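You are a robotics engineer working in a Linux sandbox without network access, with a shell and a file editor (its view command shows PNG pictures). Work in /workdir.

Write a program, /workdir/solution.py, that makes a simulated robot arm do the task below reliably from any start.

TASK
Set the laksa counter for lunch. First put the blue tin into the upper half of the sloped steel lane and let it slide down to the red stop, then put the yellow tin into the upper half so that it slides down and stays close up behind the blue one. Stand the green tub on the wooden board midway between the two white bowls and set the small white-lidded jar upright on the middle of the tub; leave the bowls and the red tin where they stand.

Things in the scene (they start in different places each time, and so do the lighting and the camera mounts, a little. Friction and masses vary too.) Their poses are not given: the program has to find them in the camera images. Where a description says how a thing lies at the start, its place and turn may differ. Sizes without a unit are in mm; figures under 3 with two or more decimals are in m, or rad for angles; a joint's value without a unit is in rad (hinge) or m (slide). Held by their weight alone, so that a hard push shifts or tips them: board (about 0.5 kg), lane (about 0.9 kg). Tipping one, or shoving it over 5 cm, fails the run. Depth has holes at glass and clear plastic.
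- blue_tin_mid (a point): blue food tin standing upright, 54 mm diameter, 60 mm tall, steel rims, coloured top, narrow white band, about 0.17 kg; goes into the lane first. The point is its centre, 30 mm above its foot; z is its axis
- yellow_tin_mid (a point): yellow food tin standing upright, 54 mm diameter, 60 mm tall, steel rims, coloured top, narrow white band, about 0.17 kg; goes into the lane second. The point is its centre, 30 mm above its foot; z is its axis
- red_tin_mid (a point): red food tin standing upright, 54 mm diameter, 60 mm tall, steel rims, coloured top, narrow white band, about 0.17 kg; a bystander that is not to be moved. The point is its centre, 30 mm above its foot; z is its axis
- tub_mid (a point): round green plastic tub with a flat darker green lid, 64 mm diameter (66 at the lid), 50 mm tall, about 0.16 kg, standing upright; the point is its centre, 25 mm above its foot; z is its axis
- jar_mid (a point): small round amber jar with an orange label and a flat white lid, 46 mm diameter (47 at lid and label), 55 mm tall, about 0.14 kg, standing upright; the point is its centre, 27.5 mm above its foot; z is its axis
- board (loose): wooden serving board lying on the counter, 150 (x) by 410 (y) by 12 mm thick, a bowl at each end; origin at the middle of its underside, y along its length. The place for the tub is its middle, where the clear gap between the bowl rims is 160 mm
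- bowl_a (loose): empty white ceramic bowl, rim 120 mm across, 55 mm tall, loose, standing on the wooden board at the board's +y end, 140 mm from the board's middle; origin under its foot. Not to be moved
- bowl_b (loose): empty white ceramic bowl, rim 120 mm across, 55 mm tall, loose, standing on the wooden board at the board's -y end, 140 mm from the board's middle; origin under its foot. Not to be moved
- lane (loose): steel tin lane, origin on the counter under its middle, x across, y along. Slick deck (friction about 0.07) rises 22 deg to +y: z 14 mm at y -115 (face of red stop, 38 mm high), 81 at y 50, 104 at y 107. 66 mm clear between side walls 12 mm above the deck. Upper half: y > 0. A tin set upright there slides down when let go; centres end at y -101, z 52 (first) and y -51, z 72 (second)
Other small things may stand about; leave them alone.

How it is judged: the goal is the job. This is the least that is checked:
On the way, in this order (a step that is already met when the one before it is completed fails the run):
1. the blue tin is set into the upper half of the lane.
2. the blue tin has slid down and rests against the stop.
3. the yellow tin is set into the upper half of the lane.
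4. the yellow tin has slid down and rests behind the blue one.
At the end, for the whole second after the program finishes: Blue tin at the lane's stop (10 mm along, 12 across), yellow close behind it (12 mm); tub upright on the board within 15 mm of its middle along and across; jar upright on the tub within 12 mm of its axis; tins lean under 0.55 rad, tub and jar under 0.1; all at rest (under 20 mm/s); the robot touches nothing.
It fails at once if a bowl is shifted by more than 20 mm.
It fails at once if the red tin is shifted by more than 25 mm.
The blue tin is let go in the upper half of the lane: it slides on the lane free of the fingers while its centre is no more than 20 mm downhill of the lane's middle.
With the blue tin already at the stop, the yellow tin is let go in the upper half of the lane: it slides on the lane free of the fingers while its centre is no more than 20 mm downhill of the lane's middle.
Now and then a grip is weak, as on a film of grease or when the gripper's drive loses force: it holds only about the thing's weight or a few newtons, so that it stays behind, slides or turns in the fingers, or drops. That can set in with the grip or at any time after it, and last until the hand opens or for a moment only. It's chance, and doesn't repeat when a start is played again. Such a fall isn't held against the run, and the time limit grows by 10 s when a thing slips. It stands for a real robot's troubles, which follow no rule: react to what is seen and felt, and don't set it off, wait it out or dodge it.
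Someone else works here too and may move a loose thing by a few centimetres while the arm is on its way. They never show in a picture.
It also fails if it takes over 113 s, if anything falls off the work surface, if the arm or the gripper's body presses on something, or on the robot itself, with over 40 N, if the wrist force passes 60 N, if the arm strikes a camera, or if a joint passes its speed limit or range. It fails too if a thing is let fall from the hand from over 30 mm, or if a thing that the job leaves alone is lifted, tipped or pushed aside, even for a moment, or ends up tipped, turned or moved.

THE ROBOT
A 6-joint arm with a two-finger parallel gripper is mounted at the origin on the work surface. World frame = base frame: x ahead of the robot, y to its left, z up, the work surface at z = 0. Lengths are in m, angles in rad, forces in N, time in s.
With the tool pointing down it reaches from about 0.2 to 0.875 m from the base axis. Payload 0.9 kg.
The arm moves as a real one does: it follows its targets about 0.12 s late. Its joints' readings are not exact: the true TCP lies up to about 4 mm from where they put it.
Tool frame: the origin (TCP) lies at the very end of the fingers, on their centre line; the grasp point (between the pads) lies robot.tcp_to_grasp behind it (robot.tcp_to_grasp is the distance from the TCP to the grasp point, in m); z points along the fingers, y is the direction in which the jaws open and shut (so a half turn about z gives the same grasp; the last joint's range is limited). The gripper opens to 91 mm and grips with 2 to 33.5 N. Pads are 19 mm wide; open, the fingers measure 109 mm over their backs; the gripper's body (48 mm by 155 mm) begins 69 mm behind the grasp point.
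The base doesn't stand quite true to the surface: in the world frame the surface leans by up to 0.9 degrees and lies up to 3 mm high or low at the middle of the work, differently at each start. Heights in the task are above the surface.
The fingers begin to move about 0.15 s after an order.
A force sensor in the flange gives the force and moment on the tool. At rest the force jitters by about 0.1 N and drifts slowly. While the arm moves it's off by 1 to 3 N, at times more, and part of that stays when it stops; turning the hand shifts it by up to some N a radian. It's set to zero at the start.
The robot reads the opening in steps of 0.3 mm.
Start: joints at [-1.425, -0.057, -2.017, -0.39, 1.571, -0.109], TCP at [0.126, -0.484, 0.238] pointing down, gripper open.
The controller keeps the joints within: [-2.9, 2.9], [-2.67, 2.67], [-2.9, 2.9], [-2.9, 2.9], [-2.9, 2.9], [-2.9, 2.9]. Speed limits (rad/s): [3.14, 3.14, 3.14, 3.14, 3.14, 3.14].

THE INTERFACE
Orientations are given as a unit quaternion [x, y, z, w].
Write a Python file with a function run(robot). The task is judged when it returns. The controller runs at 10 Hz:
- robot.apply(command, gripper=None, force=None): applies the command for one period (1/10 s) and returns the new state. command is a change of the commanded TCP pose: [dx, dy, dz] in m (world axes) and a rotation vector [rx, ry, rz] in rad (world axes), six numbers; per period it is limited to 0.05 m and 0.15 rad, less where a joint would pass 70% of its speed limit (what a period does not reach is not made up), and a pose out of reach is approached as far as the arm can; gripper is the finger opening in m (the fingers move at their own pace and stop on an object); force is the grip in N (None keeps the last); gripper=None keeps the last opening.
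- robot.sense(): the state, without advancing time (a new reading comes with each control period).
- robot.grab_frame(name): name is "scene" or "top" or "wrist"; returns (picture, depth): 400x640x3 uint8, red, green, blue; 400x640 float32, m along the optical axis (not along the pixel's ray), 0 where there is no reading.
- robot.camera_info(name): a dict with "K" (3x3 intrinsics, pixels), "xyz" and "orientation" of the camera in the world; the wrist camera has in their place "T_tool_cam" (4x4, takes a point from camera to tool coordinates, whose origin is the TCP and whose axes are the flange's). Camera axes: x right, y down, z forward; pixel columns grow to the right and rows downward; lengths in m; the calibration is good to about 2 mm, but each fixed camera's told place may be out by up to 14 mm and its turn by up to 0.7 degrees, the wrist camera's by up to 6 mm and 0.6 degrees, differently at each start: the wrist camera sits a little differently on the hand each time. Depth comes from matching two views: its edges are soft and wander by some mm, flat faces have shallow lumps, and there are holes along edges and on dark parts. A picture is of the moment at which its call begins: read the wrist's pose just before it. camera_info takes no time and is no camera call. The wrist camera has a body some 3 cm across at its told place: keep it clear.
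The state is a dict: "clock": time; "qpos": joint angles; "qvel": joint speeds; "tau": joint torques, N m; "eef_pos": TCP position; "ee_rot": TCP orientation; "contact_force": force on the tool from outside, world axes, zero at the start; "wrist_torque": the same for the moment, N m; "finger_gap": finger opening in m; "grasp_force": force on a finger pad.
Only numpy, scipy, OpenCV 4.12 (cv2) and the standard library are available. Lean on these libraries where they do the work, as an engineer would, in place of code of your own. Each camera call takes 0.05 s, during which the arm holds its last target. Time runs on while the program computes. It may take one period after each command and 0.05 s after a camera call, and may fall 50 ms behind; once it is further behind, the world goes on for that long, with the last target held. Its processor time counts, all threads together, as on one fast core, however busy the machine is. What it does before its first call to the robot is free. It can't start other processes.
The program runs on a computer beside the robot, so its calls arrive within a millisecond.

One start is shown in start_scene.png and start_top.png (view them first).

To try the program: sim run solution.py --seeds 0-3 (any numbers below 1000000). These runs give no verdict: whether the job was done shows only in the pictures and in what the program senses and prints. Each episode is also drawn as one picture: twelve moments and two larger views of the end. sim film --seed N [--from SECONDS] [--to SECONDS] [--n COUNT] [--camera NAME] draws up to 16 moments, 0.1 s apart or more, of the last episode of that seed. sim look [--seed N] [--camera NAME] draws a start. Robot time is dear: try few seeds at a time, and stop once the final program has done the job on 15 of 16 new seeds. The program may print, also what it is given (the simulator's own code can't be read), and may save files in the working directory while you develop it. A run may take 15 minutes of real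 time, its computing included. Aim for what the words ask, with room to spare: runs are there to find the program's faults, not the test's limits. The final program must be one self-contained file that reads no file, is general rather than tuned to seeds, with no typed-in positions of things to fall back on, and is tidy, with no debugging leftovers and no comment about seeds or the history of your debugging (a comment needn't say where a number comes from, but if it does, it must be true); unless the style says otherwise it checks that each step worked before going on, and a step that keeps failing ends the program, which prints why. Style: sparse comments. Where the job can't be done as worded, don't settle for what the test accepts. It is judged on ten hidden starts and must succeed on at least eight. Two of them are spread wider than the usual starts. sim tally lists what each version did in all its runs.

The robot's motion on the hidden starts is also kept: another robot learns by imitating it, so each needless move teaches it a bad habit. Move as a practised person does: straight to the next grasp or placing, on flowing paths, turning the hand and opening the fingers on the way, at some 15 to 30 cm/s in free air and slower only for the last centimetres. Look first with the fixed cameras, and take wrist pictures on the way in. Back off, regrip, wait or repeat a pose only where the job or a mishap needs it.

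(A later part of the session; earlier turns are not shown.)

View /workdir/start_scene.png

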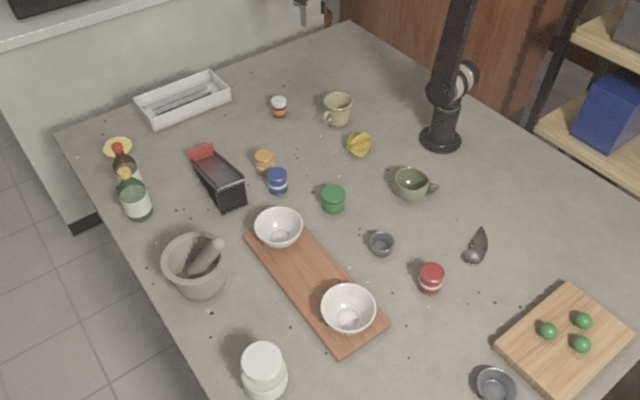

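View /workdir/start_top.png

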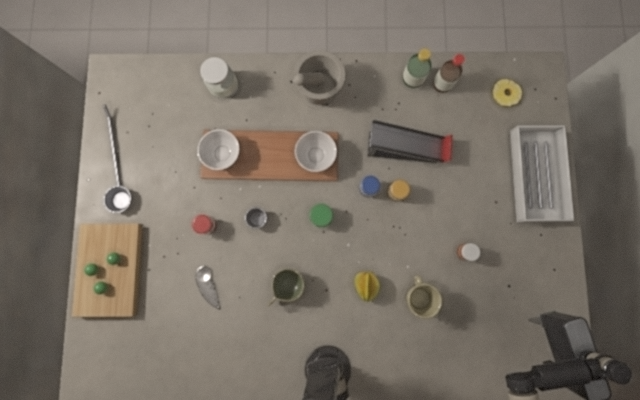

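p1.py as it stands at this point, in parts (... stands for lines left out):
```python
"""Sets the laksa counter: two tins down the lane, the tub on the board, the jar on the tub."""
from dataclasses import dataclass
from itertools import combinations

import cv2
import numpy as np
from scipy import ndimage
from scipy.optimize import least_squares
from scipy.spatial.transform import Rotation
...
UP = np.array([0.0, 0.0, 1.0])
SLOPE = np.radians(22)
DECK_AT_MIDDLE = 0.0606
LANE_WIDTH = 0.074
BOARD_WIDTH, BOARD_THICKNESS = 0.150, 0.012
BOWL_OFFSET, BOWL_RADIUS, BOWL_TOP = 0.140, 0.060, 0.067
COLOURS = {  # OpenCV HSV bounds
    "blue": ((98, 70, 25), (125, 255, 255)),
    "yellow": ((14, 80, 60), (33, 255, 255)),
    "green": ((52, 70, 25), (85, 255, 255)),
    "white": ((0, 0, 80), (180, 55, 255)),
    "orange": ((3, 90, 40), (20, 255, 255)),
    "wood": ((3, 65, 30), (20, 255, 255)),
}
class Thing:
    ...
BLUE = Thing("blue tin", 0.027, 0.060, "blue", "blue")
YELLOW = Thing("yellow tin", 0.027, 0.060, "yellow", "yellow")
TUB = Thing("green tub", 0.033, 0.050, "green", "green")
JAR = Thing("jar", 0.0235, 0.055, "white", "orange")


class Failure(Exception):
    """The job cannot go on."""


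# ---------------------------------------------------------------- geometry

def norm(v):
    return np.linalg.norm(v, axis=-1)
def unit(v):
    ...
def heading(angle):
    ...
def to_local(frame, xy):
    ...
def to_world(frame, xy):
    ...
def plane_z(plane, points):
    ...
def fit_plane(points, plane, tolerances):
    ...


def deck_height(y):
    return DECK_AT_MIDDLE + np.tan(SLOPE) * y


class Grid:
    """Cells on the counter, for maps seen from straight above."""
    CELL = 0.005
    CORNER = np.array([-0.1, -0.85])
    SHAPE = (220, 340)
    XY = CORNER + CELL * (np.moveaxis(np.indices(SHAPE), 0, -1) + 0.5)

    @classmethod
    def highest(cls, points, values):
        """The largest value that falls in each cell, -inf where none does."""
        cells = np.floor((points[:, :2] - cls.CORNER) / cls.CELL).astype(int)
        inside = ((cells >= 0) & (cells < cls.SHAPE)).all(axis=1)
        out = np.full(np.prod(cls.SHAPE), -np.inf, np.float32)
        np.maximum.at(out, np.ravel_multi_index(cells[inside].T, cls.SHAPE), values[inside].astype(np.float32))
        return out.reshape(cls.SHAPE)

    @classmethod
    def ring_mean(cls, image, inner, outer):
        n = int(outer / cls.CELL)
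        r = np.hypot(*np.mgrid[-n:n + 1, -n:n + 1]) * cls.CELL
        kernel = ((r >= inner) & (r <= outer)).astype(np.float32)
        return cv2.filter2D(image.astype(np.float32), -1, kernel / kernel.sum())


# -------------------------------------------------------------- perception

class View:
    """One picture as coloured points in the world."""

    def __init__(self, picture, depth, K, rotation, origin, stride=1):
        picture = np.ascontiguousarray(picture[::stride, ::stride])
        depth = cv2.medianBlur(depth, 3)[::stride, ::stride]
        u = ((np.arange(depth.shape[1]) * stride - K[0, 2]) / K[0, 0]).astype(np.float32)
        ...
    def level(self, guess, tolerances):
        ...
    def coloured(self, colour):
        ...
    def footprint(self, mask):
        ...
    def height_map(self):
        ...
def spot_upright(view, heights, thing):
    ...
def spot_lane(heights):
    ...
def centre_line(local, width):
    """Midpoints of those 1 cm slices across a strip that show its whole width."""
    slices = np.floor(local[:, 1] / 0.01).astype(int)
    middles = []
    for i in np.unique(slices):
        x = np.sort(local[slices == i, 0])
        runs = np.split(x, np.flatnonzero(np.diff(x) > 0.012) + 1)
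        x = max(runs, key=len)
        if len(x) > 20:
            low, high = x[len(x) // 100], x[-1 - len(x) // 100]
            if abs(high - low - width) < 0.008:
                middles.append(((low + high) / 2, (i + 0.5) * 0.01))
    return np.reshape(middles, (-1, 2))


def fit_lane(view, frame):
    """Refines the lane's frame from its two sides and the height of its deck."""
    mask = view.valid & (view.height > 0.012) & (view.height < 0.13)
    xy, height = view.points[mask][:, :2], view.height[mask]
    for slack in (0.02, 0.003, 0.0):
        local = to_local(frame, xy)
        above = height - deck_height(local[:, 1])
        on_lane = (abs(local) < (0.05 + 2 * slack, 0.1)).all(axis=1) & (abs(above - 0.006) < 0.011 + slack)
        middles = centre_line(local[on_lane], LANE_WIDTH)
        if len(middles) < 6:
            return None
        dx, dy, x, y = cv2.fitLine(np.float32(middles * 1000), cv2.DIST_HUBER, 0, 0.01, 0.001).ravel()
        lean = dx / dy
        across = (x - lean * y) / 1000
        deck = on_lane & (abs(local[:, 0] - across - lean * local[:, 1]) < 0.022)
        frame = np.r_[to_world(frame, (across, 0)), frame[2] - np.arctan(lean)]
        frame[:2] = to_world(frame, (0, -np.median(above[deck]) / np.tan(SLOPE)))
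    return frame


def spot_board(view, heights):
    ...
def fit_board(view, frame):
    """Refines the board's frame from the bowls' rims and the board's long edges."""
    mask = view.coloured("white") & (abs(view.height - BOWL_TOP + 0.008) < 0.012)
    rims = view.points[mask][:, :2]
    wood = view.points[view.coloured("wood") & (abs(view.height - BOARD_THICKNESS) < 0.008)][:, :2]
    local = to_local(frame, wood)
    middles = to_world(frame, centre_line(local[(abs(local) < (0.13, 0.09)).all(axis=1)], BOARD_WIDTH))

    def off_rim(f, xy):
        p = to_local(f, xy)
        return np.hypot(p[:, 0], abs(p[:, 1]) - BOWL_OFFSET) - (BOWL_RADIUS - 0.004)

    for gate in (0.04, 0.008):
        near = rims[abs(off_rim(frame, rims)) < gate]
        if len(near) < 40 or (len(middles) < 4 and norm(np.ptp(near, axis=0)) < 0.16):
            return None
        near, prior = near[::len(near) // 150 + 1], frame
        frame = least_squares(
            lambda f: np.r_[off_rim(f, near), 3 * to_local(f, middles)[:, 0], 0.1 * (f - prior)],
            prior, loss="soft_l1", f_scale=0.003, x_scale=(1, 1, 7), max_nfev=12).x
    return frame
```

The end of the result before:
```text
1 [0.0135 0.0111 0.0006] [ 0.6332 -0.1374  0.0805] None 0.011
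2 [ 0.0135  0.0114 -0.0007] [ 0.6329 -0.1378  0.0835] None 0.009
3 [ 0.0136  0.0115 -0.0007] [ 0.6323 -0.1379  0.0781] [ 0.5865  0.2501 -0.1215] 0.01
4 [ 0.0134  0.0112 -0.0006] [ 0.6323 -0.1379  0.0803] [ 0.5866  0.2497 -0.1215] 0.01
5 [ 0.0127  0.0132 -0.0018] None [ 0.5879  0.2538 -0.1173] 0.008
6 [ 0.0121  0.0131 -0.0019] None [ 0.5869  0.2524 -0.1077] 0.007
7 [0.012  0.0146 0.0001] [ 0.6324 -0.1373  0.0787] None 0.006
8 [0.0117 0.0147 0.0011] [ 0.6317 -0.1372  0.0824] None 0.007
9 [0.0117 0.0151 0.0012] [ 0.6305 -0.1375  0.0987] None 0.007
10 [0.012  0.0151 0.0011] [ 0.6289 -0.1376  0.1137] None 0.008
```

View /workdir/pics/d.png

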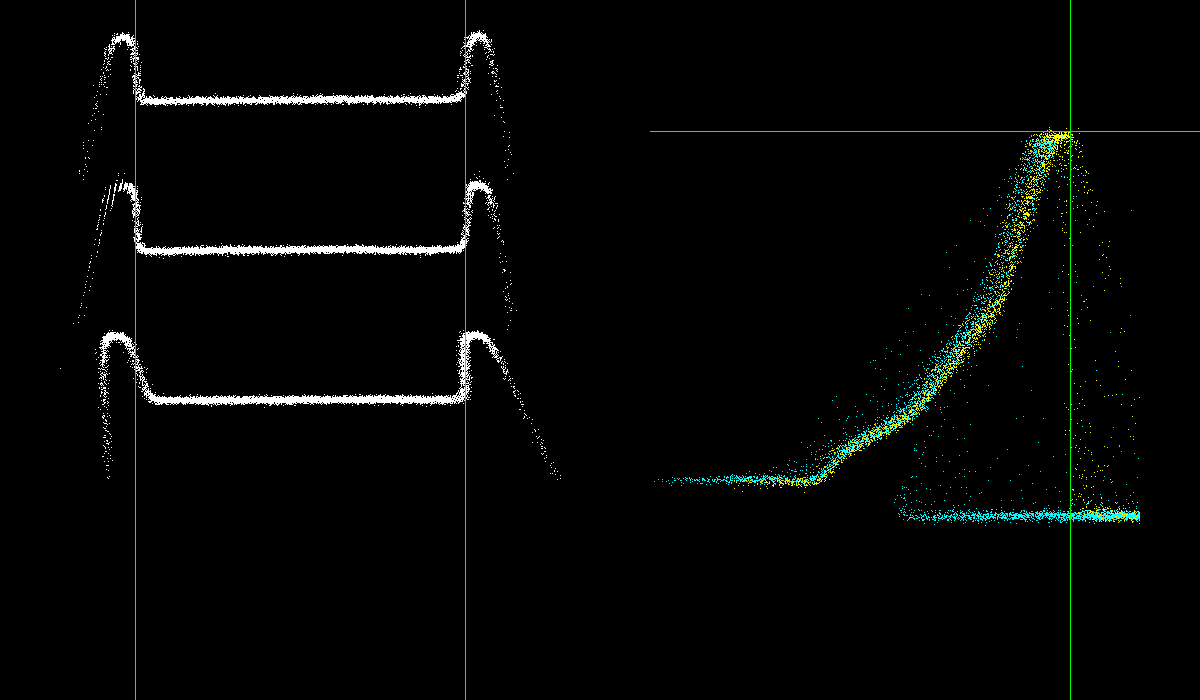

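```bash
cd /workdir; cat > solution.py <<'E'
"""Sets the laksa counter: two tins down the lane, the tub on the board, the jar on the tub."""
from collections import Counter, namedtuple
from itertools import combinations

import cv2
import numpy as np
from scipy import ndimage
from scipy.optimize import least_squares
from scipy.spatial.transform import Rotation

cv2.setNumThreads(1)

Thing = namedtuple("Thing", "name radius height lid side")
Pose = namedtuple("Pose", "centre axis")    # of a thing; the axis points to its lid
Hand = namedtuple("Hand", "pos rot")        # of the TCP
Seat = namedtuple("Seat", "foot normal")    # where a thing is to stand

BLUE = Thing("blue tin", 0.027, 0.060, "blue", "blue")
YELLOW = Thing("yellow tin", 0.027, 0.060, "yellow", "yellow")
TUB = Thing("green tub", 0.033, 0.050, "green", "green")
JAR = Thing("jar", 0.0235, 0.055, "white", "orange")
ORDER = (BLUE, YELLOW, TUB, JAR)

COLOURS = {  # OpenCV HSV bounds
    "blue": ((98, 70, 25), (125, 255, 255)),
    "yellow": ((14, 80, 50), (33, 255, 255)),
    "green": ((52, 70, 20), (85, 255, 255)),
    "white": ((0, 0, 70), (180, 55, 255)),
    "orange": ((3, 90, 30), (20, 255, 255)),
    "wood": ((3, 65, 30), (20, 255, 255)),
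}

UP = np.array([0.0, 0.0, 1.0])
SLOPE = np.radians(22)
DECK_AT_MIDDLE = 0.0606
LANE_WIDTH = 0.078
RELEASE_Y = 0.042                           # the tin's foot, along the lane
REST_Y = {BLUE: -0.101, YELLOW: -0.051}     # the tin's centre, along the lane
BOARD_WIDTH, BOARD_THICKNESS = 0.150, 0.012
BOWL_OFFSET, BOWL_RADIUS, BOWL_TOP = 0.140, 0.060, 0.067

PERIOD, LAG = 0.1, 0.125
SPEED, ACCELERATION, TURN_RATE = 0.28, 0.7, 1.1
GRIP_FORCE, FULL_OPENING = 25.0, 0.091
GRIP_BELOW_CENTRE = 0.005                   # of the fingertips
HEADROOM = 0.028
WRIST_TURN_LIMIT = 2.6
MAX_MISHAPS = 5


class Failure(Exception):
    """The job cannot go on."""


class Mishap(Exception):
    """A step went wrong and may be tried again."""

    def __init__(self, thing, what):
        super().__init__(f"the {thing.name} {what}")
        self.thing = thing


# ---------------------------------------------------------------- geometry

def norm(v):
    return np.linalg.norm(v, axis=-1)


def unit(v):
    return v / max(norm(v), 1e-9)


def wrap(angle):
    return (angle + np.pi) % (2 * np.pi) - np.pi


def limited(v, length):
    return unit(v) * min(norm(v), length)


def swing(a, b):
    """The shortest rotation that takes direction a to direction b."""
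    return Rotation.align_vectors(b, a)[0]


def pointing_down(yaw):
    return Rotation.from_euler("xz", (np.pi, yaw))


def to_local(frame, xy):
    """World xy in a planar frame (x, y, yaw)."""
    c, s = np.cos(frame[2]), np.sin(frame[2])
    return (xy - frame[:2]) @ np.array([[c, -s], [s, c]])


def to_world(frame, xy):
    c, s = np.cos(frame[2]), np.sin(frame[2])
    return np.asarray(xy) @ np.array([[c, s], [-s, c]]) + frame[:2]


def plane_z(plane, points):
    return points[..., 0] * plane[0] + points[..., 1] * plane[1] + plane[2]


def above(plane, xy, height):
    return np.r_[xy, plane_z(plane, xy) + height]


def deck_height(y):
    return DECK_AT_MIDDLE + np.tan(SLOPE) * y


def deck_normal(lane):
    return Rotation.from_euler("xz", (SLOPE, lane[2])).apply(UP)


class Grid:
    """Cells on the counter, for maps seen from straight above."""
    CELL = 0.005
    CORNER = np.array([-0.1, -0.85])
    SHAPE = (220, 340)
    XY = CORNER + CELL * (np.moveaxis(np.indices(SHAPE), 0, -1) + 0.5)

    @classmethod
    def cells(cls, points):
        index = np.floor((points[..., :2] - cls.CORNER) / cls.CELL).astype(int)
        return np.ravel_multi_index(index.T, cls.SHAPE, mode="clip")

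    @classmethod
    def highest(cls, points, values):
        """The largest value that falls in each cell, -inf where none does."""
        out = np.full(np.prod(cls.SHAPE), -np.inf, np.float32)
        np.maximum.at(out, cls.cells(points), values.astype(np.float32))
        return out.reshape(cls.SHAPE)

    @classmethod
    def ring(cls, inner, outer):
        n = int(outer / cls.CELL)
        r = np.hypot(*np.mgrid[-n:n + 1, -n:n + 1]) * cls.CELL
        return np.uint8((r >= inner) & (r <= outer))

    @classmethod
    def ring_mean(cls, image, inner, outer):
        kernel = cls.ring(inner, outer)
        return cv2.filter2D(np.float32(image), -1, kernel / kernel.sum())

    @classmethod
    def around(cls, point, radius):
        return norm(cls.XY - point[:2]) < radius


# -------------------------------------------------------------- perception

class View:
    """One picture as coloured points in the world."""

    def __init__(self, picture, depth, K, rotation, origin, stride=1):
        depth = np.ascontiguousarray(cv2.medianBlur(depth, 3)[::stride, ::stride])
        u = np.float32((np.arange(depth.shape[1]) * stride - K[0, 2]) / K[0, 0])
        v = np.float32((np.arange(depth.shape[0]) * stride - K[1, 2]) / K[1, 1])
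        self.points = cv2.transform(np.dstack([u * depth, v[:, None] * depth, depth]), np.c_[rotation, origin])
        self.valid = depth > 0
        self.hsv = cv2.cvtColor(cv2.blur(picture, (3, 3))[::stride, ::stride], cv2.COLOR_RGB2HSV)
        self.origin = np.float32(origin)
        self.counter = self.height = self.normals = None

    def level(self, plane, tolerances):
        """Finds the counter (z = a x + b y + c) near a guess, and each point's height above it."""
        points = self.points[::3, ::3][(self.valid & ~self.coloured("wood"))[::3, ::3]]
        basis = np.c_[points[:, :2], np.ones(len(points))]
        for tolerance in tolerances:
            error = points[:, 2] - basis @ plane
            near = abs(error) < tolerance
            damped = basis[near].T @ basis[near] + np.diag((0.2, 0.2, 0.2))
            plane = plane + np.linalg.solve(damped, basis[near].T @ error[near])
        self.counter = np.float32(plane)
        self.height = self.points[..., 2] - plane_z(self.counter, self.points)

    def find_normals(self):
        """Also drops the points that are smeared across depth edges."""
        smooth = cv2.blur(self.points, (3, 3))
        normals = np.cross(cv2.Sobel(smooth, -1, 0, 1), cv2.Sobel(smooth, -1, 1, 0))
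        self.normals = normals / (norm(normals)[..., None] + 1e-12)
        distance = norm(self.points - self.origin)
        behind = distance - cv2.erode(np.where(self.valid, distance, np.float32(9)), np.ones((3, 3)))
        self.valid &= behind < 0.022 * distance

    def coloured(self, colour):
        return (cv2.inRange(self.hsv, *COLOURS[colour]) > 0) & self.valid

    def height_map(self, mask=True):
        mask = mask & self.valid & (self.height > -0.03) & (self.height < 0.21)
        return Grid.highest(self.points[mask], self.height[mask])

    def footprint(self, mask):
        return np.isfinite(self.height_map(mask))


def mount_error(view):
    """How far the open fingers seem displaced in a wrist view given in tool coordinates."""
    x, y, z = np.moveaxis(view.points, -1, 0)
    errors = []
    for side in (-1, 1):
        finger = view.valid & (abs(x) < 0.03) & (abs(side * y - 0.05) < 0.02) & (z > -0.06) & (z < 0.015)
        middle = finger & (abs(z + 0.021) < 0.009)
        if middle.sum() < 100:
            return np.zeros(3)
        edge = np.percentile(x[middle], 85)
        pad = np.median(y[middle & (abs(x - edge + 0.0075) < 0.0045)])
        rows = np.nonzero(finger)[0]
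        tip = np.median(z[finger][abs(rows - rows[15] - 5) < 3])
        errors.append((edge - 0.009, pad - side * FULL_OPENING / 2, tip + 0.008))
    return np.mean(errors, axis=0)


def spot_upright(view, heights, thing):
    """Searches the whole counter for the lid of a standing thing; gives its xy."""
    colour = view.coloured(thing.lid)
    lid = colour & (abs(view.height - thing.height) < 0.016)
    r = thing.radius
    score = (Grid.ring_mean(view.footprint(lid), 0, r - 0.003)
             - Grid.ring_mean(view.footprint(colour & (view.height > 0.02)), r + 0.004, r + 0.013)
             - Grid.ring_mean(heights > 0.025, r + 0.008, r + 0.016))
    best = np.unravel_index(score.argmax(), score.shape)
    if score[best] < 0.42:
        return None
    xy = view.points[lid][:, :2]
    return xy[norm(xy - Grid.XY[best]) < r + 0.006].mean(axis=0)


def spot_lane(view, heights):
    """Frame of the lane, fitted to the largest patches that slope at the deck's angle."""
    filled = np.where(np.isfinite(heights), heights, cv2.dilate(heights, np.ones((3, 3))))
    smooth = cv2.GaussianBlur(np.maximum(filled, 0), (0, 0), 1.5)
    gradient = cv2.blur(np.dstack(np.gradient(smooth, Grid.CELL)), (3, 3))
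    sloped = (abs(norm(gradient) - np.tan(SLOPE)) < 0.2) & (cv2.erode(smooth, np.ones((5, 5))) > 0.025)
    labels, count = ndimage.label(sloped)
    sums = np.stack([ndimage.sum_labels(gradient[..., i], labels, np.arange(1, count + 1)) for i in (0, 1)], axis=1)
    for best in np.argsort(-norm(sums))[:3]:
        patch, uphill = labels == best + 1, unit(sums[best])
        along = (smooth[patch].mean() - DECK_AT_MIDDLE) / np.tan(SLOPE)
        guess = np.r_[Grid.XY[patch].mean(axis=0) - along * uphill, np.arctan2(-uphill[0], uphill[1])]
        frame = fit_lane(view, guess, 0.014, 12)
        if frame is not None:
            return frame
    return None


def centre_line(local, width, tolerance):
    """Midpoints of those 1 cm slices across a strip that show its whole width."""
    slices = np.floor(local[:, 1] / 0.01).astype(int)
    middles = []
    for i in np.unique(slices):
        x = np.sort(local[slices == i, 0])
        x = max(np.split(x, np.flatnonzero(np.diff(x) > 0.012) + 1), key=len)
        low, high = x[len(x) // 100], x[-1 - len(x) // 100]
        if len(x) > 20 and abs(high - low - width) < tolerance:
            middles.append(((low + high) / 2, (i + 0.5) * 0.01))
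    return np.reshape(middles, (-1, 2))


def fit_lane(view, frame, tolerance=0.005, least_slices=7):
    """Refines the lane's frame from its two sides and the height of its deck."""
    mask = view.valid & (view.height > 0.012) & (view.height < 0.13)
    xy, height = view.points[mask][:, :2], view.height[mask]
    for slack in (0.025, 0.004, 0.0):
        local = to_local(frame, xy)
        over_deck = height - deck_height(local[:, 1])
        on_lane = (abs(local) < (0.05 + 2 * slack, 0.1)).all(axis=1) & (abs(over_deck - 0.006) < 0.011 + slack)
        middles = centre_line(local[on_lane], LANE_WIDTH - 0.001, tolerance + slack / 2)
        if len(middles) < (4 if slack else least_slices):
            return None
        dx, dy, x, y = cv2.fitLine(np.float32(middles * 1000), cv2.DIST_HUBER, 0, 0.01, 0.001).ravel()
        if abs(dy) < 0.7:
            return None
        lean = dx / dy
        across = (x - lean * y) / 1000
        deck = on_lane & (abs(local[:, 0] - across - lean * local[:, 1]) < 0.022)
        frame = np.r_[to_world(frame, (across, 0)), frame[2] - np.arctan(lean)]
        frame[:2] = to_world(frame, (0, -np.median(over_deck[deck]) / np.tan(SLOPE)))
    return frame


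def spot_board(view, heights):
    """Frame of the board: two hollow rings the right way apart, with wood between them."""
    raised = heights > 0.033
    score = (Grid.ring_mean(raised & (heights < 0.08), 0.045, BOWL_RADIUS)
             - Grid.ring_mean(raised, 0, 0.02) - Grid.ring_mean(raised, 0.068, 0.078))
    peaks = np.argwhere((score == cv2.dilate(score, np.ones((15, 15)))) & (score > 0.35))
    wood = Grid.ring_mean(view.footprint(view.coloured("wood") & (view.height < 0.025)), 0, 0.06)
    pairs = [(score[tuple(a)] + score[tuple(b)] + wood[tuple((a + b) // 2)], Grid.XY[tuple(a)], Grid.XY[tuple(b)])
             for a, b in combinations(peaks, 2) if abs(norm(a - b) * Grid.CELL - 2 * BOWL_OFFSET) < 0.025]
    if not pairs:
        return None
    _, a, b = max(pairs, key=lambda pair: pair[0])
    rough = np.r_[(a + b) / 2, np.arctan2(a[0] - b[0], b[1] - a[1])]
    fine = fit_board(view, rough)
    return rough if fine is None else fine


def fit_board(view, frame):
    """Refines the board's frame from the bowls' rims and the board's long edges."""
    rims = view.points[view.coloured("white") & (abs(view.height - BOWL_TOP + 0.007) < 0.011)][:, :2]
    wood = view.points[view.coloured("wood") & (abs(view.height - BOARD_THICKNESS) < 0.008)][:, :2]
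    local = to_local(frame, wood)
    middles = to_world(frame, centre_line(local[(abs(local) < (0.13, 0.09)).all(axis=1)], BOARD_WIDTH - 0.002, 0.006))

    def off_rim(f, xy):
        p = to_local(f, xy)
        return np.hypot(p[:, 0], abs(p[:, 1]) - BOWL_OFFSET) - (BOWL_RADIUS - 0.005)

    for gate in (0.04, 0.008):
        near = rims[abs(off_rim(frame, rims)) < gate]
        if len(near) < 40 or (len(middles) < 4 and norm(np.ptp(near, axis=0)) < 0.16):
            return None
        near, prior = near[::len(near) // 150 + 1], frame
        frame = least_squares(
            lambda f: np.r_[off_rim(f, near), 3 * to_local(f, middles)[:, 0], 0.1 * (f - prior)],
            prior, loss="cauchy", f_scale=gate / 4, x_scale=(1, 1, 7), max_nfev=12).x
    return frame if np.median(abs(off_rim(frame, near))) < 0.003 else None


def patches(mask, least):
    """The connected parts of a mask, largest first."""
    count, labels, stats, _ = cv2.connectedComponentsWithStats(np.uint8(mask), connectivity=4)
    areas = stats[:, cv2.CC_STAT_AREA]
    return [labels == i for i in sorted(range(1, count), key=lambda i: -areas[i])[:6] if areas[i] >= least]


def fit_lid(view, thing, guess, reach):
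    """Pose of a thing from its lid: a flat disc of the right colour and size near where it is expected."""
    near = norm(view.points - np.float32(guess.centre + guess.axis * thing.height / 2)) < reach + 2 * thing.radius
    coloured = view.coloured(thing.lid) & near & (view.height > 0.03)
    for patch in patches(coloured & (view.normals @ np.float32(guess.axis) > 0.75), 100):
        points = view.points[patch]
        for _ in range(3):
            middle = points.mean(axis=0)
            axes = np.linalg.eigh(np.cov(points.T))[1]
            off_plane = abs((points - middle) @ axes[:, 0])
            points = points[off_plane <= np.percentile(off_plane, 80)]
        if off_plane.mean() > 0.0008:
            continue
        local = (view.points[coloured & (cv2.dilate(np.uint8(patch), np.ones((7, 7))) > 0)] - middle) @ axes
        disc = np.float32(local[abs(local[:, 0]) < 0.002, 1:])
        outline = cv2.convexHull(disc)[:, 0]
        if cv2.contourArea(outline * 1000) < 0.5 * np.pi * (thing.radius * 1000) ** 2:
            continue
        fit = least_squares(lambda c: norm(outline - c) - thing.radius + 0.0015, np.float64(outline.mean(axis=0)),
                            loss="cauchy", f_scale=0.0015, max_nfev=25)
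        if np.median(abs(fit.fun)) > 0.002 or np.mean(norm(disc - fit.x) > thing.radius + 0.002) > 0.03:
            continue
        axis = axes[:, 0] * np.sign(axes[:, 0] @ guess.axis)
        centre = middle + axes[:, 1:] @ fit.x - axis * thing.height / 2
        if norm(centre - guess.centre) < reach:
            return Pose(centre, axis)
    return None


# ------------------------------------------------------------------ motion

class Arm:
    """Takes absolute targets, and keeps its idea of the controller's target true to the readings."""

    def __init__(self, robot):
        self.robot = robot
        self.state = robot.sense()
        self.target = self.hand
        self.velocity = np.zeros(3)
        self.times, self.trail = [self.state["clock"]], self.target.pos[None]
        self.steady = 0

    @property
    def hand(self):
        return Hand(np.array(self.state["eef_pos"]), Rotation.from_quat(self.state["ee_rot"]))

    @property
    def clock(self):
        return self.state["clock"]

    @property
    def force(self):
        return np.array(self.state["contact_force"])

    @property
    def gap(self):
        return self.state["finger_gap"]

    def step(self, target=None, opening=None):
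        pos, rot = target or self.target
        shift, turn = pos - self.target.pos, (rot * self.target.rot.inv()).as_rotvec()
        self.state = self.robot.apply(np.r_[shift, turn], gripper=opening, force=GRIP_FORCE)
        self.times = self.times[-8:] + [self.clock - PERIOD + 1e-4, self.clock]
        self.trail = np.vstack([self.trail[-8:], self.target.pos, pos])
        self.velocity = shift / PERIOD

        error = self.hand.pos - [np.interp(self.clock - LAG, self.times, axis) for axis in self.trail.T]
        course = pos - self.trail[-6:][0]
        along = error @ unit(course)
        error -= unit(course) * np.clip(along, -0.2 * norm(course), 0.2 * norm(course))
        self.trail += 0.15 * error
        self.steady = self.steady + 1 if norm(turn) < 0.002 else 0
        if self.steady > 2:
            rot = (self.hand.rot * rot.inv()) ** 0.3 * rot
        self.target = Hand(pos + 0.15 * error, rot)

    def brake(self, opening=None):
        while norm(self.velocity) > 0.1:
            velocity = self.velocity - limited(self.velocity, 0.1)
            self.step(Hand(self.target.pos + velocity * PERIOD, self.target.rot), opening)
        self.step(opening=opening)


def arch(start, end, floor, last_leg):
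    """A path that leaves and arrives vertically, with rounded corners, and crosses above floor(points)."""
    span = norm((end - start)[:2])
    share = np.linspace(0, 1, 40)
    least = floor(start + share[:, None] * (end - start))
    if span < 0.008:
        least[:] = -1
    first = max(least[share * span <= 0.04].max(), start[2])
    second = max(least[(1 - share) * span <= 0.04].max(), end[2] + last_leg + min(0.04, 2 * span))
    excess = max((least - first - share * (second - first)).max(), 0)
    first, second = (min(z + excess, max(z, least.max())) for z in (first, second))
    if span < 0.008:
        first = second = max(start[2], end[2] + min(last_leg, start[2] - end[2]))
    a, b = np.r_[start[:2], first], np.r_[end[:2], second]
    leg = limited((b - a) / 2, 0.09)
    t = np.linspace(0, 1, 25)[:, None]
    corners = [(a - UP * min(0.06, first - start[2]), a, a + leg),
               (b - leg, b, b - UP * np.clip(second - end[2] - last_leg, 0, 0.06))]
    return np.vstack([start, *[(1 - t) ** 2 * p + 2 * t * (1 - t) * q + t ** 2 * r for p, q, r in corners], end])


class Move:
    """Follows a path to a goal that may be corrected on the way. Turns and corrections end before the last leg."""

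    def __init__(self, arm, goal, path, last_leg, gentle=False):
        self.arm, self.planned, self.goal, self.last_leg = arm, goal, goal, last_leg
        lengths = np.r_[0, np.cumsum(norm(np.diff(path, axis=0)) + 1e-9)]
        self.s = np.linspace(0, lengths[-1], max(int(lengths[-1] / 0.003), 5))
        self.path = np.stack([np.interp(self.s, lengths, axis) for axis in path.T], axis=1)
        self.first_rot = arm.target.rot
        self.turn = (goal.rot * self.first_rot.inv()).as_rotvec()

        left = self.s[-1] - self.s
        begin = min(0.04, self.s[-1] / 4)
        share = np.clip((self.s - begin) / max(self.s[-1] - last_leg - 0.02 - begin, self.s[-1] / 4), 0, 1)
        self.turned = share ** 2 * (3 - 2 * share)
        bend = norm(np.gradient(np.gradient(self.path, self.s, axis=0), self.s, axis=0))
        self.speeds = np.minimum.reduce([
            np.full_like(left, SPEED), 0.02 + (3.0 if gentle else 5.0) * left, np.sqrt(1.2 / (bend + 1e-9)),
            TURN_RATE / (norm(self.turn) * np.gradient(self.turned, self.s) + 1e-9)])
        energy = self.speeds ** 2 + 2 * ACCELERATION * self.s
        self.speeds = np.sqrt(np.minimum.accumulate(energy[::-1])[::-1] - 2 * ACCELERATION * self.s)
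        self.gone = self.speed = 0.0
        self.shift, self.twist = np.zeros(3), np.zeros(3)
        self.done = False

    @property
    def left(self):
        return self.s[-1] - self.gone

    def step(self, opening=None):
        shift = self.goal.pos - self.planned.pos - self.shift
        twist = (self.goal.rot * self.planned.rot.inv()).as_rotvec() - self.twist
        room = max(self.left - self.last_leg, 0)
        speed = np.interp(self.gone + self.speed * PERIOD / 2, self.s, self.speeds)
        if norm(shift[:2]) > 0.003 or norm(twist) > 0.05:
            speed = min(speed, room / max(norm(shift[:2]) / 0.1, norm(twist) / 0.6, PERIOD))
        self.speed = min(speed, self.speed + ACCELERATION * PERIOD)
        advance = min(self.speed * PERIOD, self.left)
        self.gone += advance
        share = advance / room if room > advance else 1
        self.shift += limited(shift * share, 0.1 * PERIOD)
        self.twist += limited(twist * share, 0.6 * PERIOD)

        pos = self.shift + [np.interp(self.gone, self.s, axis) for axis in self.path.T]
        turn = Rotation.from_rotvec(self.turn * np.interp(self.gone, self.s, self.turned))
        self.arm.step(Hand(pos, Rotation.from_rotvec(self.twist) * turn * self.first_rot), opening)
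        self.done = self.left < 1e-6 and norm(pos - self.goal.pos) < 1e-4


def clearance(points, hand, opening):
    """Least distance from points to the fingers, the gripper's body and the wrist camera."""
    if len(points) == 0:
        return np.inf
    local = np.float32((points - hand.pos) @ hand.rot.as_matrix())
    local[:, 1] = abs(local[:, 1])
    boxes = np.float32([((0, opening / 2 + 0.002, -0.04), (0.011, 0.009, 0.04)),
                        ((0, 0, -0.13), (0.024, 0.078, 0.05)),
                        ((0.06, 0, -0.15), (0.045, 0.035, 0.02))])
    return min(norm(np.maximum(abs(local - middle) - half, 0)).min() for middle, half in boxes)


def wrist_turn(hand):
    """Roughly the last joint's angle at this pose."""
    x, _, z = hand.rot.as_matrix().T
    level, wrist = x - (z - UP) * x[2] / (z[2] - 1), hand.pos - 0.2 * z
    return wrap(np.arctan2(wrist[1], wrist[0]) - np.arctan2(level[1], level[0]))


def reachable(hand):
    wrist = hand.pos - 0.2 * hand.rot.apply(UP)
    return abs(wrist_turn(hand)) < WRIST_TURN_LIMIT and 0.2 < norm(wrist[:2]) < 0.875


def opening_for(thing):
    return min(2 * thing.radius + 0.024, FULL_OPENING)


# --------------------------------------------------------------------- job

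class Job:
    def __init__(self, robot):
        self.robot = robot
        self.arm = Arm(robot)
        info = robot.camera_info("wrist")
        self.K, self.mount = info["K"], np.array(info["T_tool_cam"])
        self.mount[:3, 3] -= mount_error(View(*robot.grab_frame("wrist"), self.K, self.mount[:3, :3], self.mount[:3, 3]))
        self.near_map = np.full(Grid.SHAPE, -np.inf, np.float32)    # heights seen from the wrist
        self.top_errors = {}                                        # wrist fix minus top-camera fix
        self.poses = {}
        self.held = None                                            # pose in tool coordinates
        self.unchecked = None                                       # let go, not yet seen in its place
        self.survey()

    # Looking

    def fixed_view(self, name):
        info = self.robot.camera_info(name)
        view = View(*self.robot.grab_frame(name), info["K"], Rotation.from_quat(info["orientation"]).as_matrix(), info["xyz"])
        view.level(np.zeros(3), (0.035, 0.015, 0.008, 0.006))
        return view

    def wrist_view(self):
        pos, rot = self.arm.hand
        view = View(*self.robot.grab_frame("wrist"), self.K, rot.as_matrix() @ self.mount[:3, :3],
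                    pos + rot.apply(self.mount[:3, 3]), stride=2)
        view.find_normals()
        view.level(self.counter, (0.025, 0.012, 0.006, 0.003, 0.003))
        self.counter = view.counter
        x, y, z = np.moveaxis((view.points - np.float32(pos)) @ np.float32(rot.as_matrix()), -1, 0)
        own = (abs(x) < 0.02) & (abs(abs(y) - self.arm.gap / 2 - 0.005) < 0.012) & (z < 0.008)
        own |= (abs(x) < 0.045) & (abs(y) < 0.09) & (z < -0.055)
        if self.held:
            own |= (np.hypot(x, y) < 0.055) & (z < self.held.centre[2] + 0.045)
        heights = view.height_map(cv2.dilate(np.uint8(own & view.valid), np.ones((9, 9))) == 0)
        self.near_map = np.where(np.isfinite(heights), heights, self.near_map)
        return view

    def survey(self):
        self.spots = dict.fromkeys(("lane", "board", *(thing.name for thing in ORDER)))
        for camera in ("top", "top", "scene"):
            view = self.fixed_view(camera)
            heights = view.height_map()
            if camera == "top":
                self.far_map, self.counter = np.maximum(heights, 0), np.zeros(3)
            found = {thing.name: spot_upright(view, heights, thing) for thing in ORDER}
            found.update(lane=spot_lane(view, heights), board=spot_board(view, heights))
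            self.spots = {name: found[name] if spot is None else spot for name, spot in self.spots.items()}
            missing = [name for name, spot in self.spots.items() if spot is None]
            if not missing:
                self.fixes = {}
                return
        raise Failure(f"cannot find the {', '.join(missing)}")

    def top_error(self):
        errors = list(self.top_errors.values())
        return np.median(errors + [np.zeros(2)] * (1 - len(errors) % 2), axis=0)

    def note(self, name, xy):
        error = xy - self.spots[name][:2]
        if norm(error) < 0.028:
            self.top_errors.setdefault(name, error)

    def pose(self, thing):
        if thing in self.poses:
            return self.poses[thing]
        return Pose(above(self.counter, self.spots[thing.name] + self.top_error(), thing.height / 2), UP)

    def frame(self, name):
        """Frame of the lane or the board, and the counter's plane as it was seen there."""
        return self.fixes.get(name) or (self.spots[name] + np.r_[self.top_error(), 0], self.counter)

    def see_thing(self, view, thing, reach=0.08):
        pose = fit_lid(view, thing, self.pose(thing), reach)
        if pose:
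            self.poses[thing] = pose
            self.note(thing.name, pose.centre[:2])
        return pose is not None

    def see_fixture(self, view, name):
        frame = (fit_lane if name == "lane" else fit_board)(view, self.frame(name)[0])
        if frame is not None:
            self.fixes[name] = frame, view.counter
            self.note(name, frame[:2])
        return frame is not None

    def see_seat(self, view, thing):
        if thing is JAR:
            return self.see_thing(view, TUB)
        return self.see_fixture(view, "board" if thing is TUB else "lane")

    def see_held(self, view, thing):
        pos, rot = self.arm.hand
        pose = fit_lid(view, thing, Pose(pos + rot.apply(self.held.centre), rot.apply(self.held.axis)), 0.04)
        if pose:
            self.hold(pose)

    def hold(self, pose):
        pos, rot = self.arm.hand
        self.held = Pose(rot.inv().apply(pose.centre - pos) * (1, 0, 1), unit(rot.inv().apply(pose.axis) * (1, 0, 1)))

    # Planning

    def seat(self, thing):
        if thing is JAR:
            tub = self.poses[TUB]
            return Seat(tub.centre + tub.axis * TUB.height / 2, UP)
        frame, counter = self.frame("board" if thing is TUB else "lane")
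        if thing is TUB:
            return Seat(above(counter, frame[:2], BOARD_THICKNESS), UP)
        return Seat(above(counter, to_world(frame, (0, RELEASE_Y)), deck_height(RELEASE_Y)), deck_normal(frame))

    def final_pose(self, thing):
        foot, normal = self.seat(thing)
        if thing in REST_Y:
            frame, counter = self.frame("lane")
            y = REST_Y[thing] + np.sin(SLOPE) * thing.height / 2
            foot = above(counter, to_world(frame, (0, y)), deck_height(y))
        return Pose(foot + normal * thing.height / 2, normal)

    def heights(self):
        far = ndimage.shift(self.far_map, self.top_error() / Grid.CELL, order=0)
        return cv2.medianBlur(np.where(np.isfinite(self.near_map), self.near_map, far), 3)

    def obstacles(self, centre, radius):
        """Points filling what stands around a place, leaving out a circle."""
        heights = self.heights()
        cells = Grid.around(centre, 0.13) & ~Grid.around(centre, radius) & (heights > 0.008)
        tops = np.c_[Grid.XY[cells], heights[cells] + plane_z(self.counter, Grid.XY[cells])]
        points = np.vstack([tops - UP * depth for depth in np.arange(0, 0.2, 0.04)])
        return points[points[:, 2] > centre[2] - 0.035]

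    def roomiest(self, hands, obstacles, opening, then=None):
        """Of the possible hand poses, the one with room around it that needs the least turning."""
        def turning(hand):
            turn = (hand.rot * self.arm.target.rot.inv()).magnitude()
            onward = (hand.rot * then.inv()).magnitude() if then else 0
            unwinds = abs(wrist_turn(hand) - wrist_turn(self.arm.target)) > np.pi
            return turn ** 2 + onward ** 2 + 50 * unwinds

        best, least = None, np.inf
        for cost, hand in sorted(((turning(h), h) for h in hands if reachable(h)), key=lambda pair: pair[0]):
            if cost >= least:
                break
            cost += 30 * max(0, 1 - clearance(obstacles, hand, opening) / 0.02) ** 2
            if cost < least:
                best, least = hand, cost
        if best is None:
            raise Failure("a grasp or a place is out of the arm's reach")
        return best

    def grasp_hand(self, thing, last=None):
        centre, axis = self.pose(thing)
        tilt = swing(UP, axis if axis[2] < 0.99 else UP)
        pos = centre - axis * GRIP_BELOW_CENTRE
        obstacles = self.obstacles(centre, thing.radius + 0.008 + norm(axis[:2]) * thing.height / 2)
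        if last and clearance(obstacles, Hand(pos, last.rot), opening_for(thing)) > 0.008:
            return Hand(pos, last.rot)
        hands = [Hand(pos, tilt * pointing_down(yaw)) for yaw in np.radians(np.arange(0, 360, 7.5))]
        then = last.rot if last else self.lane_hand(thing).rot if thing in REST_Y else None
        return self.roomiest(hands, obstacles, opening_for(thing), then)

    def lane_hand(self, thing):
        """Square to the deck with the jaws across the lane, so that the tin slides out between them."""
        foot, normal = self.seat(thing)
        yaw = self.frame("lane")[0][2]
        hands = [Hand(foot, swing(UP, normal) * pointing_down(yaw + turn)) for turn in (-np.pi / 2, np.pi / 2)]
        return self.roomiest(hands, [], 0)

    def placing_rot(self, thing):
        if thing in REST_Y:
            return self.lane_hand(thing).rot
        centre = self.final_pose(thing).centre
        hands = [Hand(centre - UP * GRIP_BELOW_CENTRE, pointing_down(yaw)) for yaw in np.radians(np.arange(0, 360, 7.5))]
        return self.roomiest(hands, self.obstacles(centre, 0.06), opening_for(thing)).rot

    def placing_hand(self, thing, seat, rot):
        """Where the hand must be to seat the thing as it now lies in the fingers."""
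        if self.held.axis[2] > -np.cos(0.05):
            rot = rot * swing(self.held.axis, -UP)
        return Hand(seat.foot + seat.normal * thing.height / 2 - rot.apply(self.held.centre), rot)

    def move_to(self, goal, last_leg, hanging=0.0):
        heights = self.heights()
        under_fingers = np.maximum(cv2.dilate(heights, Grid.ring(0, 0.06)), BLUE.height) + hanging
        under_body = cv2.dilate(heights, np.ones((41, 41))) - 0.08
        floor = (np.maximum(under_fingers, under_body) + HEADROOM).ravel()
        path = arch(self.arm.target.pos, goal.pos, lambda p: floor[Grid.cells(p)] + plane_z(self.counter, p), last_leg)
        return Move(self.arm, goal, path, last_leg, gentle=self.held is not None)

    # Checking

    def in_place(self, thing):
        pose, wanted = self.poses[thing], self.final_pose(thing)
        return norm(pose.centre - wanted.centre) < (0.013 if thing in REST_Y else 0.009) and pose.axis @ wanted.axis > 0.995

    def seen_at_rest_in_lane(self, tin, camera):
        view = self.fixed_view(camera)
        lane = fit_lane(view, self.frame("lane")[0], 0.014, 5)
        if lane is None:
            return False
        colour = view.coloured(tin.lid)
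        local = to_local(lane, view.points[colour][:, :2])
        over_deck = (view.height[colour] - deck_height(local[:, 1])) * np.cos(SLOPE)
        lid = local[(abs(local) < (0.05, 0.16)).all(axis=1) & (abs(over_deck - tin.height) < 0.01)]
        wanted = (0, REST_Y[tin] - np.sin(SLOPE) * tin.height / 2)
        return len(lid) > 100 and (abs(lid.mean(axis=0) - wanted) < (0.02, 0.014)).all()

    def check_last(self, last_chance):
        """Looks whether the thing last let go is where it belongs."""
        thing = self.unchecked
        if thing in REST_Y:
            seen = good = any(self.seen_at_rest_in_lane(thing, camera) for camera in ("scene", "top"))
        else:
            seen = self.see_thing(self.wrist_view(), thing)
            good = seen and self.in_place(thing)
        if good or seen or last_chance:
            self.unchecked = None
            if not good:
                raise Mishap(thing, "is not seen in its place")

    # Handling

    def gripping(self, thing):
        return abs(self.arm.gap - 2 * thing.radius) < 0.006

    def pick(self, thing):
        arm = self.arm
        self.far_map[Grid.around(self.spots[thing.name], thing.radius + 0.012)] = 0
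        last_leg = thing.height / 2 + GRIP_BELOW_CENTRE + 0.012
        move = self.move_to(self.grasp_hand(thing), last_leg)
        seen, next_look, resting = False, arm.clock, arm.force
        while not move.done:
            move.step(opening_for(thing) if move.gone > 0.04 or not self.unchecked else None)
            if move.left > last_leg:
                resting = arm.force
            elif norm(arm.force - resting) > 10:
                raise Mishap(thing, "could not be reached: the hand met something")
            elif not seen:
                raise Mishap(thing, "is not where it was")
            if arm.clock < next_look:
                continue
            if self.unchecked and move.gone > 0.08:
                self.check_last(move.left < 0.14)
                next_look = arm.clock + (0.4 if self.unchecked else 0.2)
            elif 0.02 < move.left < 0.2 and not self.unchecked:
                if self.see_thing(self.wrist_view(), thing):
                    seen, move.goal = True, self.grasp_hand(thing, move.goal)
                next_look = arm.clock + (0.3 if seen else 0.2)

        for _ in range(15):
            before = arm.gap
            arm.step(move.goal, opening=0.0)
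            if abs(arm.gap - before) < 0.0007 and arm.gap < opening_for(thing) - 0.005:
                break
        if not self.gripping(thing):
            raise Mishap(thing, "was not gripped")
        self.hold(self.poses[thing])
        self.near_map[Grid.around(self.poses[thing].centre, thing.radius + 0.008)] = 0

    def place(self, thing):
        arm = self.arm
        rot = self.placing_rot(thing)
        hanging = self.held.centre[2] + thing.height / 2
        move = self.move_to(self.placing_hand(thing, self.seat(thing), rot), 0.035, hanging)
        seen, next_look, forces = False, arm.clock + 0.4, [arm.force[2]]
        while not move.done:
            move.step()
            self.poses[thing] = Pose(arm.hand.pos + arm.hand.rot.apply(self.held.centre), UP)
            if not self.gripping(thing):
                raise Mishap(thing, "slipped out of the fingers")
            if move.left > 0.025:
                forces.append(arm.force[2])
            elif arm.force[2] - np.median(forces[-4:]) > 5:
                break
            if arm.clock >= next_look and (0.015 < move.left < 0.2 or move.gone < 0.12):
                view = self.wrist_view()
                self.see_held(view, thing)
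                seen |= move.left < 0.2 and self.see_seat(view, thing)
                move.goal = self.placing_hand(thing, self.seat(thing), rot)
                next_look = arm.clock + 0.3
        self.let_go(thing, move.goal if move.done else arm.hand)
        self.poses[thing] = self.final_pose(thing)
        self.unchecked = thing
        top = self.poses[thing].centre + UP * (thing.height / 2 + 0.005)
        self.near_map[Grid.around(top, thing.radius)] = top[2] - plane_z(self.counter, top)

    def let_go(self, thing, hand):
        for _ in range(10):
            self.arm.step(hand, opening_for(thing))
            if self.arm.gap > 2 * thing.radius + 0.01:
                break
        self.held = None

    def rise(self, height):
        start = self.arm.target
        goal = Hand(start.pos + UP * height, start.rot)
        move = Move(self.arm, goal, np.array([start.pos, goal.pos]), 0)
        while not move.done:
            move.step()

    def recover(self, thing):
        self.held = None
        self.arm.brake(opening_for(thing))
        self.rise(0.03)
        self.poses[thing] = Pose(above(self.counter, self.pose(thing).centre[:2], thing.height / 2), UP)
        if not self.see_thing(self.wrist_view(), thing, 0.2):
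            raise Failure(f"the {thing.name} is lost")

    def work(self):
        mishaps, index = Counter(), 0
        while index < len(ORDER):
            thing = ORDER[index]
            try:
                self.pick(thing)
                self.place(thing)
                if thing is ORDER[-1]:
                    self.rise(0.07)
                    self.check_last(True)
                index += 1
            except Mishap as mishap:
                print(f"{self.arm.clock:.1f} s: {mishap}")
                mishaps[mishap.thing] += 1
                if mishaps[mishap.thing] > MAX_MISHAPS:
                    raise Failure(f"{mishap}, too many times") from mishap
                self.recover(mishap.thing)
                index = ORDER.index(mishap.thing) + self.in_place(mishap.thing)


def run(robot):
    try:
        Job(robot).work()
        print("The counter is set.")
    except Failure as failure:
        print(f"Stopped: {failure}.")
E
cat > harness.py <<'E'

# ---- development harness
import pickle as _pk, hashlib as _h, traceback as _tb, time as _t
np.set_printoptions(precision=1,suppress=True,linewidth=200)
_run=run
_ev=[]
def _wrap(name,fmt):
    f=getattr(Job,name)
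    def g(self,*a,**k):
        r=f(self,*a,**k)
        _ev.append(f"{self.arm.clock:5.2f} f{len(self.robot.fr)-1} {name} {fmt(self,r,*a)}")
        return r
    setattr(Job,name,g)
_wrap('see_thing',lambda s,r,v,t,*a: f"{t.name} {r} {s.pose(t).centre*1e3} {np.degrees(s.pose(t).axis[:2])} tcp {s.arm.hand.pos*1e3}")
_wrap('see_fixture',lambda s,r,v,n: f"{n} {r} {s.frame(n)[0]*1e3} tcp {s.arm.hand.pos*1e3}")
_wrap('see_held',lambda s,r,v,t: f"{r} {s.held.centre*1e3} {np.degrees(s.held.axis[0]):.1f}")
_wrap('seen_at_rest_in_lane',lambda s,r,t,c: f"{t.name} {c} {r}")
_wrap('pick',lambda s,r,t: f"{t.name} gap {s.arm.gap*1e3:.1f} held {s.held.centre*1e3} q6 {s.arm.state['qpos'][5]:.2f} est {wrist_turn(s.arm.hand):.2f}")
_wrap('let_go',lambda s,r,t,h: f"{t.name} err {(s.arm.hand.pos-h.pos)*1e3}")
_wrap('in_place',lambda s,r,t: f"{t.name} {r} {(s.poses[t].centre-s.final_pose(t).centre)*1e3}")
class _Rec:
    def __init__(s,r): s.r=r; s.log=[]; s.fr=[]; s.st=None; s.tcp_to_grasp=r.tcp_to_grasp
    def sense(s): s.st=s.r.sense(); return s.st
    def camera_info(s,n): return s.r.camera_info(n)
    def apply(s,c,gripper=None,force=None):
        s.st=s.r.apply(c,gripper=gripper,force=force); s.log.append((c,gripper,s.st)); return s.st
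    def grab_frame(s,n):
        f=s.r.grab_frame(n); s.fr.append((n,s.st,f)); return f
def run(robot):
    r=_Rec(robot)
    try: _run(r)
    except Exception: _tb.print_exc(file=__import__('sys').stdout)
    finally:
        try:
            ci={n:robot.camera_info(n) for n in ('top','scene','wrist')}
            for n in ci: r.grab_frame(n)
        except BaseException: pass
        h=_h.md5(np.array(ci['top']['xyz']).tobytes()).hexdigest()[:6]
        print('ID',h)
        open(f'data/run_{h}.txt','w').write('\n'.join(_ev)+'\n')
        _pk.dump((r.log,r.fr,ci),open(f'data/run_{h}.pkl','wb'))
E
cat > go.sh <<'E'
#!/bin/bash
cd /workdir; cat solution.py harness.py $2 > dev.py; sim run dev.py --seeds $1 > last.log; python3 - <<'P'
import re,os
t=open('last.log').read()
for blk in re.split(r'(?m)^(?=seed \d+:)',t):
    m=re.match(r'seed (\d+):.*?ID (\w+)',blk,flags=re.S)
    if m:
        for e in ('pkl','txt'):
            if os.path.exists(f'data/run_{m[2]}.{e}'): os.rename(f'data/run_{m[2]}.{e}',f'data/r{m[1]}.{e}')
print(re.sub(r'(?m)^\s*(ID \w+|printed:)\n','',t).replace(' (forces smoothed over 0.04 s; joint_speed as a share of its limit)',''))
P
E
chmod +x go.sh; time ./go.sh 0; cat data/r0.txt; df -h . | tail -1
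```

```text
seed 0: stopped at 28.10 s: the program stopped with an error, or used up its computing time (28.1 s, 0.05 s of it while the program computed)
  peaks: {'wrist_N': 2.68, 'joint_speed': 0.36}
    Traceback (most recent call last):
      File "/workdir/dev.py", line 888, in run
        _pk.dump((r.log,r.fr,ci),open(f'data/run_{h}.pkl','wb'))
        ~~~~~~~~^^^^^^^^^^^^^^^^^^^^^^^^^^^^^^^^^^^^^^^^^^^^^^^^
    OSError: [Errno 27] File too large
    6.9 s: the blue tin is not seen in its place
    15.6 s: the green tub slipped out of the fingers
    The counter is set.
seed 0 drawn, picture: /workdir/pics/film_28_0.png
1 run

 1.75 f2 see_thing blue tin True [ 528.9 -167.1   37.2] [-0.8 -1. ] tcp [ 412.8 -260.   147.9]
 2.10 f3 see_thing blue tin True [ 528.8 -167.4   36.4] [-0.6 -1. ] tcp [ 475.  -212.   129.9]
 2.45 f4 see_thing blue tin True [ 528.3 -167.8   35.7] [-0.7 -0.9] tcp [ 523.4 -170.6   92.1]
 3.60 f4 pick blue tin gap 53.5 held [-1.6 -0.  -3.7] q6 1.03 est 1.13
 4.00 f5 see_held None [-0.7 -0.  -3.7] 0.7
 4.35 f6 see_held None [-0.6 -0.  -3.7] 0.8
 4.35 f6 see_fixture lane True [ 634.4 -139.9   82.2] tcp [ 552.4 -156.4  140.1]
 4.70 f7 see_held None [-0.6 -0.  -3.6] 0.6
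 4.70 f7 see_fixture lane True [ 635.3 -140.5   72. ] tcp [ 610.4 -124.9  167.8]
 5.05 f8 see_held None [-0.4 -0.  -3.6] 0.7
 5.05 f8 see_fixture lane True [ 634.4 -140.7   71.7] tcp [ 632.5 -109.7  139.8]
 5.90 f8 let_go blue tin err [0.5 0.6 2.2]
 6.40 f9 seen_at_rest_in_lane blue tin scene False
 6.40 f10 seen_at_rest_in_lane blue tin top False
 6.90 f11 seen_at_rest_in_lane blue tin scene False
 6.90 f12 seen_at_rest_in_lane blue tin top False
 7.90 f13 see_thing blue tin True [ 641.6 -245.5   58.3] [  1.1 -22.1] tcp [ 548.5 -281.3  142.7]
 7.90 f13 in_place blue tin True [-0.1 -4.1  1.7]
 8.05 f14 see_thing yellow tin True [ 536.4 -315.2   34.3] [-0.6 -0.8] tcp [ 548.3 -281.6  143.5]
 8.40 f15 see_thing yellow tin True [ 535.9 -315.8   34.5] [-0.8 -0.9] tcp [ 538.3 -305.7  120.9]
 8.75 f16 see_thing yellow tin True [ 536.  -316.2   34.6] [-0.7 -0.8] tcp [ 535.9 -315.1   90.6]
 9.90 f16 pick yellow tin gap 53.5 held [-0.1 -0.  -5.8] q6 0.69 est 0.78
10.30 f17 see_held None [ 0.6 -0.  -5.9] 0.9
10.75 f18 see_held None [ 0.9 -0.  -5.9] 0.7
10.75 f18 see_fixture lane False [ 634.4 -140.7   71.7] tcp [ 564.9 -254.5  138.9]
11.10 f19 see_held None [ 0.7 -0.  -5.9] 0.7
11.10 f19 see_fixture lane False [ 634.4 -140.7   71.7] tcp [ 598.7 -180.9  161.8]
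11.45 f20 see_held None [ 0.8  0.  -5.8] 0.7
11.45 f20 see_fixture lane True [ 635.2 -145.7   71.4] tcp [ 628.4 -117.   158.8]
11.80 f21 see_held None [ 0.7 -0.  -5.9] 0.7
11.80 f21 see_fixture lane True [ 634.8 -145.7   73.7] tcp [ 633.4 -112.4  134.2]
12.65 f21 let_go yellow tin err [ 0.4 -0.5  1.1]
13.15 f22 seen_at_rest_in_lane yellow tin scene False
13.15 f23 seen_at_rest_in_lane yellow tin top False
13.55 f24 seen_at_rest_in_lane yellow tin scene False
13.55 f25 seen_at_rest_in_lane yellow tin top True
13.75 f26 see_thing green tub True [442.1   4.9  31.1] [-0.7 -0.9] tcp [490.2 -21.2 117.6]
14.10 f27 see_thing green tub True [441.3   5.4  31.3] [-0.7 -0.8] tcp [447.8   5.4  78.3]
15.15 f27 pick green tub gap 63.7 held [-0.  -0.  -4.4] q6 1.33 est 1.45
16.45 f28 see_thing green tub True [438.9   5.6  31.1] [-0.6 -0.7] tcp [449.4  16.8 138.7]
16.45 f28 in_place green tub False [-155.3 -242.5  -17. ]
16.60 f29 see_thing green tub True [439.2   5.7  31.2] [-0.8 -0.8] tcp [449.5  16.8 139.5]
16.95 f30 see_thing green tub True [438.6   5.5  31.3] [-0.8 -0.6] tcp [443.5   8.8 102.9]
18.10 f30 pick green tub gap 63.7 held [ 0.3 -0.  -4.7] q6 1.33 est 1.45
18.50 f31 see_held None [ 1.1 -0.  -4.7] 0.7
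19.15 f32 see_held None [ 1.1  0.  -4.7] 0.6
19.15 f32 see_fixture board True [ 588.7  249.5 -122.5] tcp [507.5 112.9 121.5]
19.50 f33 see_held None [ 1.1  0.  -4.6] 0.6
19.50 f33 see_fixture board True [ 589.9  249.9 -122.4] tcp [551.5 182.8 121. ]
19.85 f34 see_held None [ 1.  -0.  -4.6] 0.7
19.85 f34 see_fixture board True [ 588.7  251.3 -105.5] tcp [583.6 242.9  95.7]
20.90 f34 let_go green tub err [0.1 0.8 2.4]
21.40 f35 see_thing green tub True [588.6 252.7  46.3] [-0.6 -1. ] tcp [579.2 224.1  93.6]
21.40 f35 in_place green tub True [-0.1  1.4  0.4]
22.15 f36 see_thing jar False [ 461.4 -106.2   31.2] [0. 0.] tcp [514.4  42.4 107.4]
22.40 f37 see_thing jar True [ 464.2 -102.7   32.1] [-0.7 -0.7] tcp [495.3 -11.3 107.8]
22.75 f38 see_thing jar True [ 463.8 -103.5   32.9] [-0.5 -0.7] tcp [471.  -85.   98.7]
24.00 f38 pick jar gap 45.5 held [ 0.3 -0.  -5.2] q6 0.84 est 0.96
24.40 f39 see_held None [ 1.3 -0.  -5.5] 0.6
25.35 f40 see_held None [ 1.5 -0.  -5.4] 0.5
25.35 f40 see_thing green tub False [588.6 252.7  46.3] [-0.6 -1. ] tcp [534.9 102.  145.6]
25.70 f41 see_held None [ 1.5  0.  -5.4] 0.5
25.70 f41 see_thing green tub False [588.6 252.7  46.3] [-0.6 -1. ] tcp [563.4 178.2 156.5]
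26.05 f42 see_held None [ 1.2 -0.  -5.4] 0.4
26.05 f42 see_thing green tub True [588.8 253.4  46.1] [-0.4 -1.1] tcp [583.6 244.6 143.9]
27.10 f42 let_go jar err [0.5 0.  2.4]
27.90 f43 see_thing jar True [588.6 253.5  98.6] [-0.4 -0.8] tcp [588.3 254.  161.7]
27.90 f43 in_place jar True [-0.   0.6  0. ]
/dev/vda        252G  2.5G   79G   3% /

real	0m56.370s
user	0m0.046s
sys	0m0.017s
```

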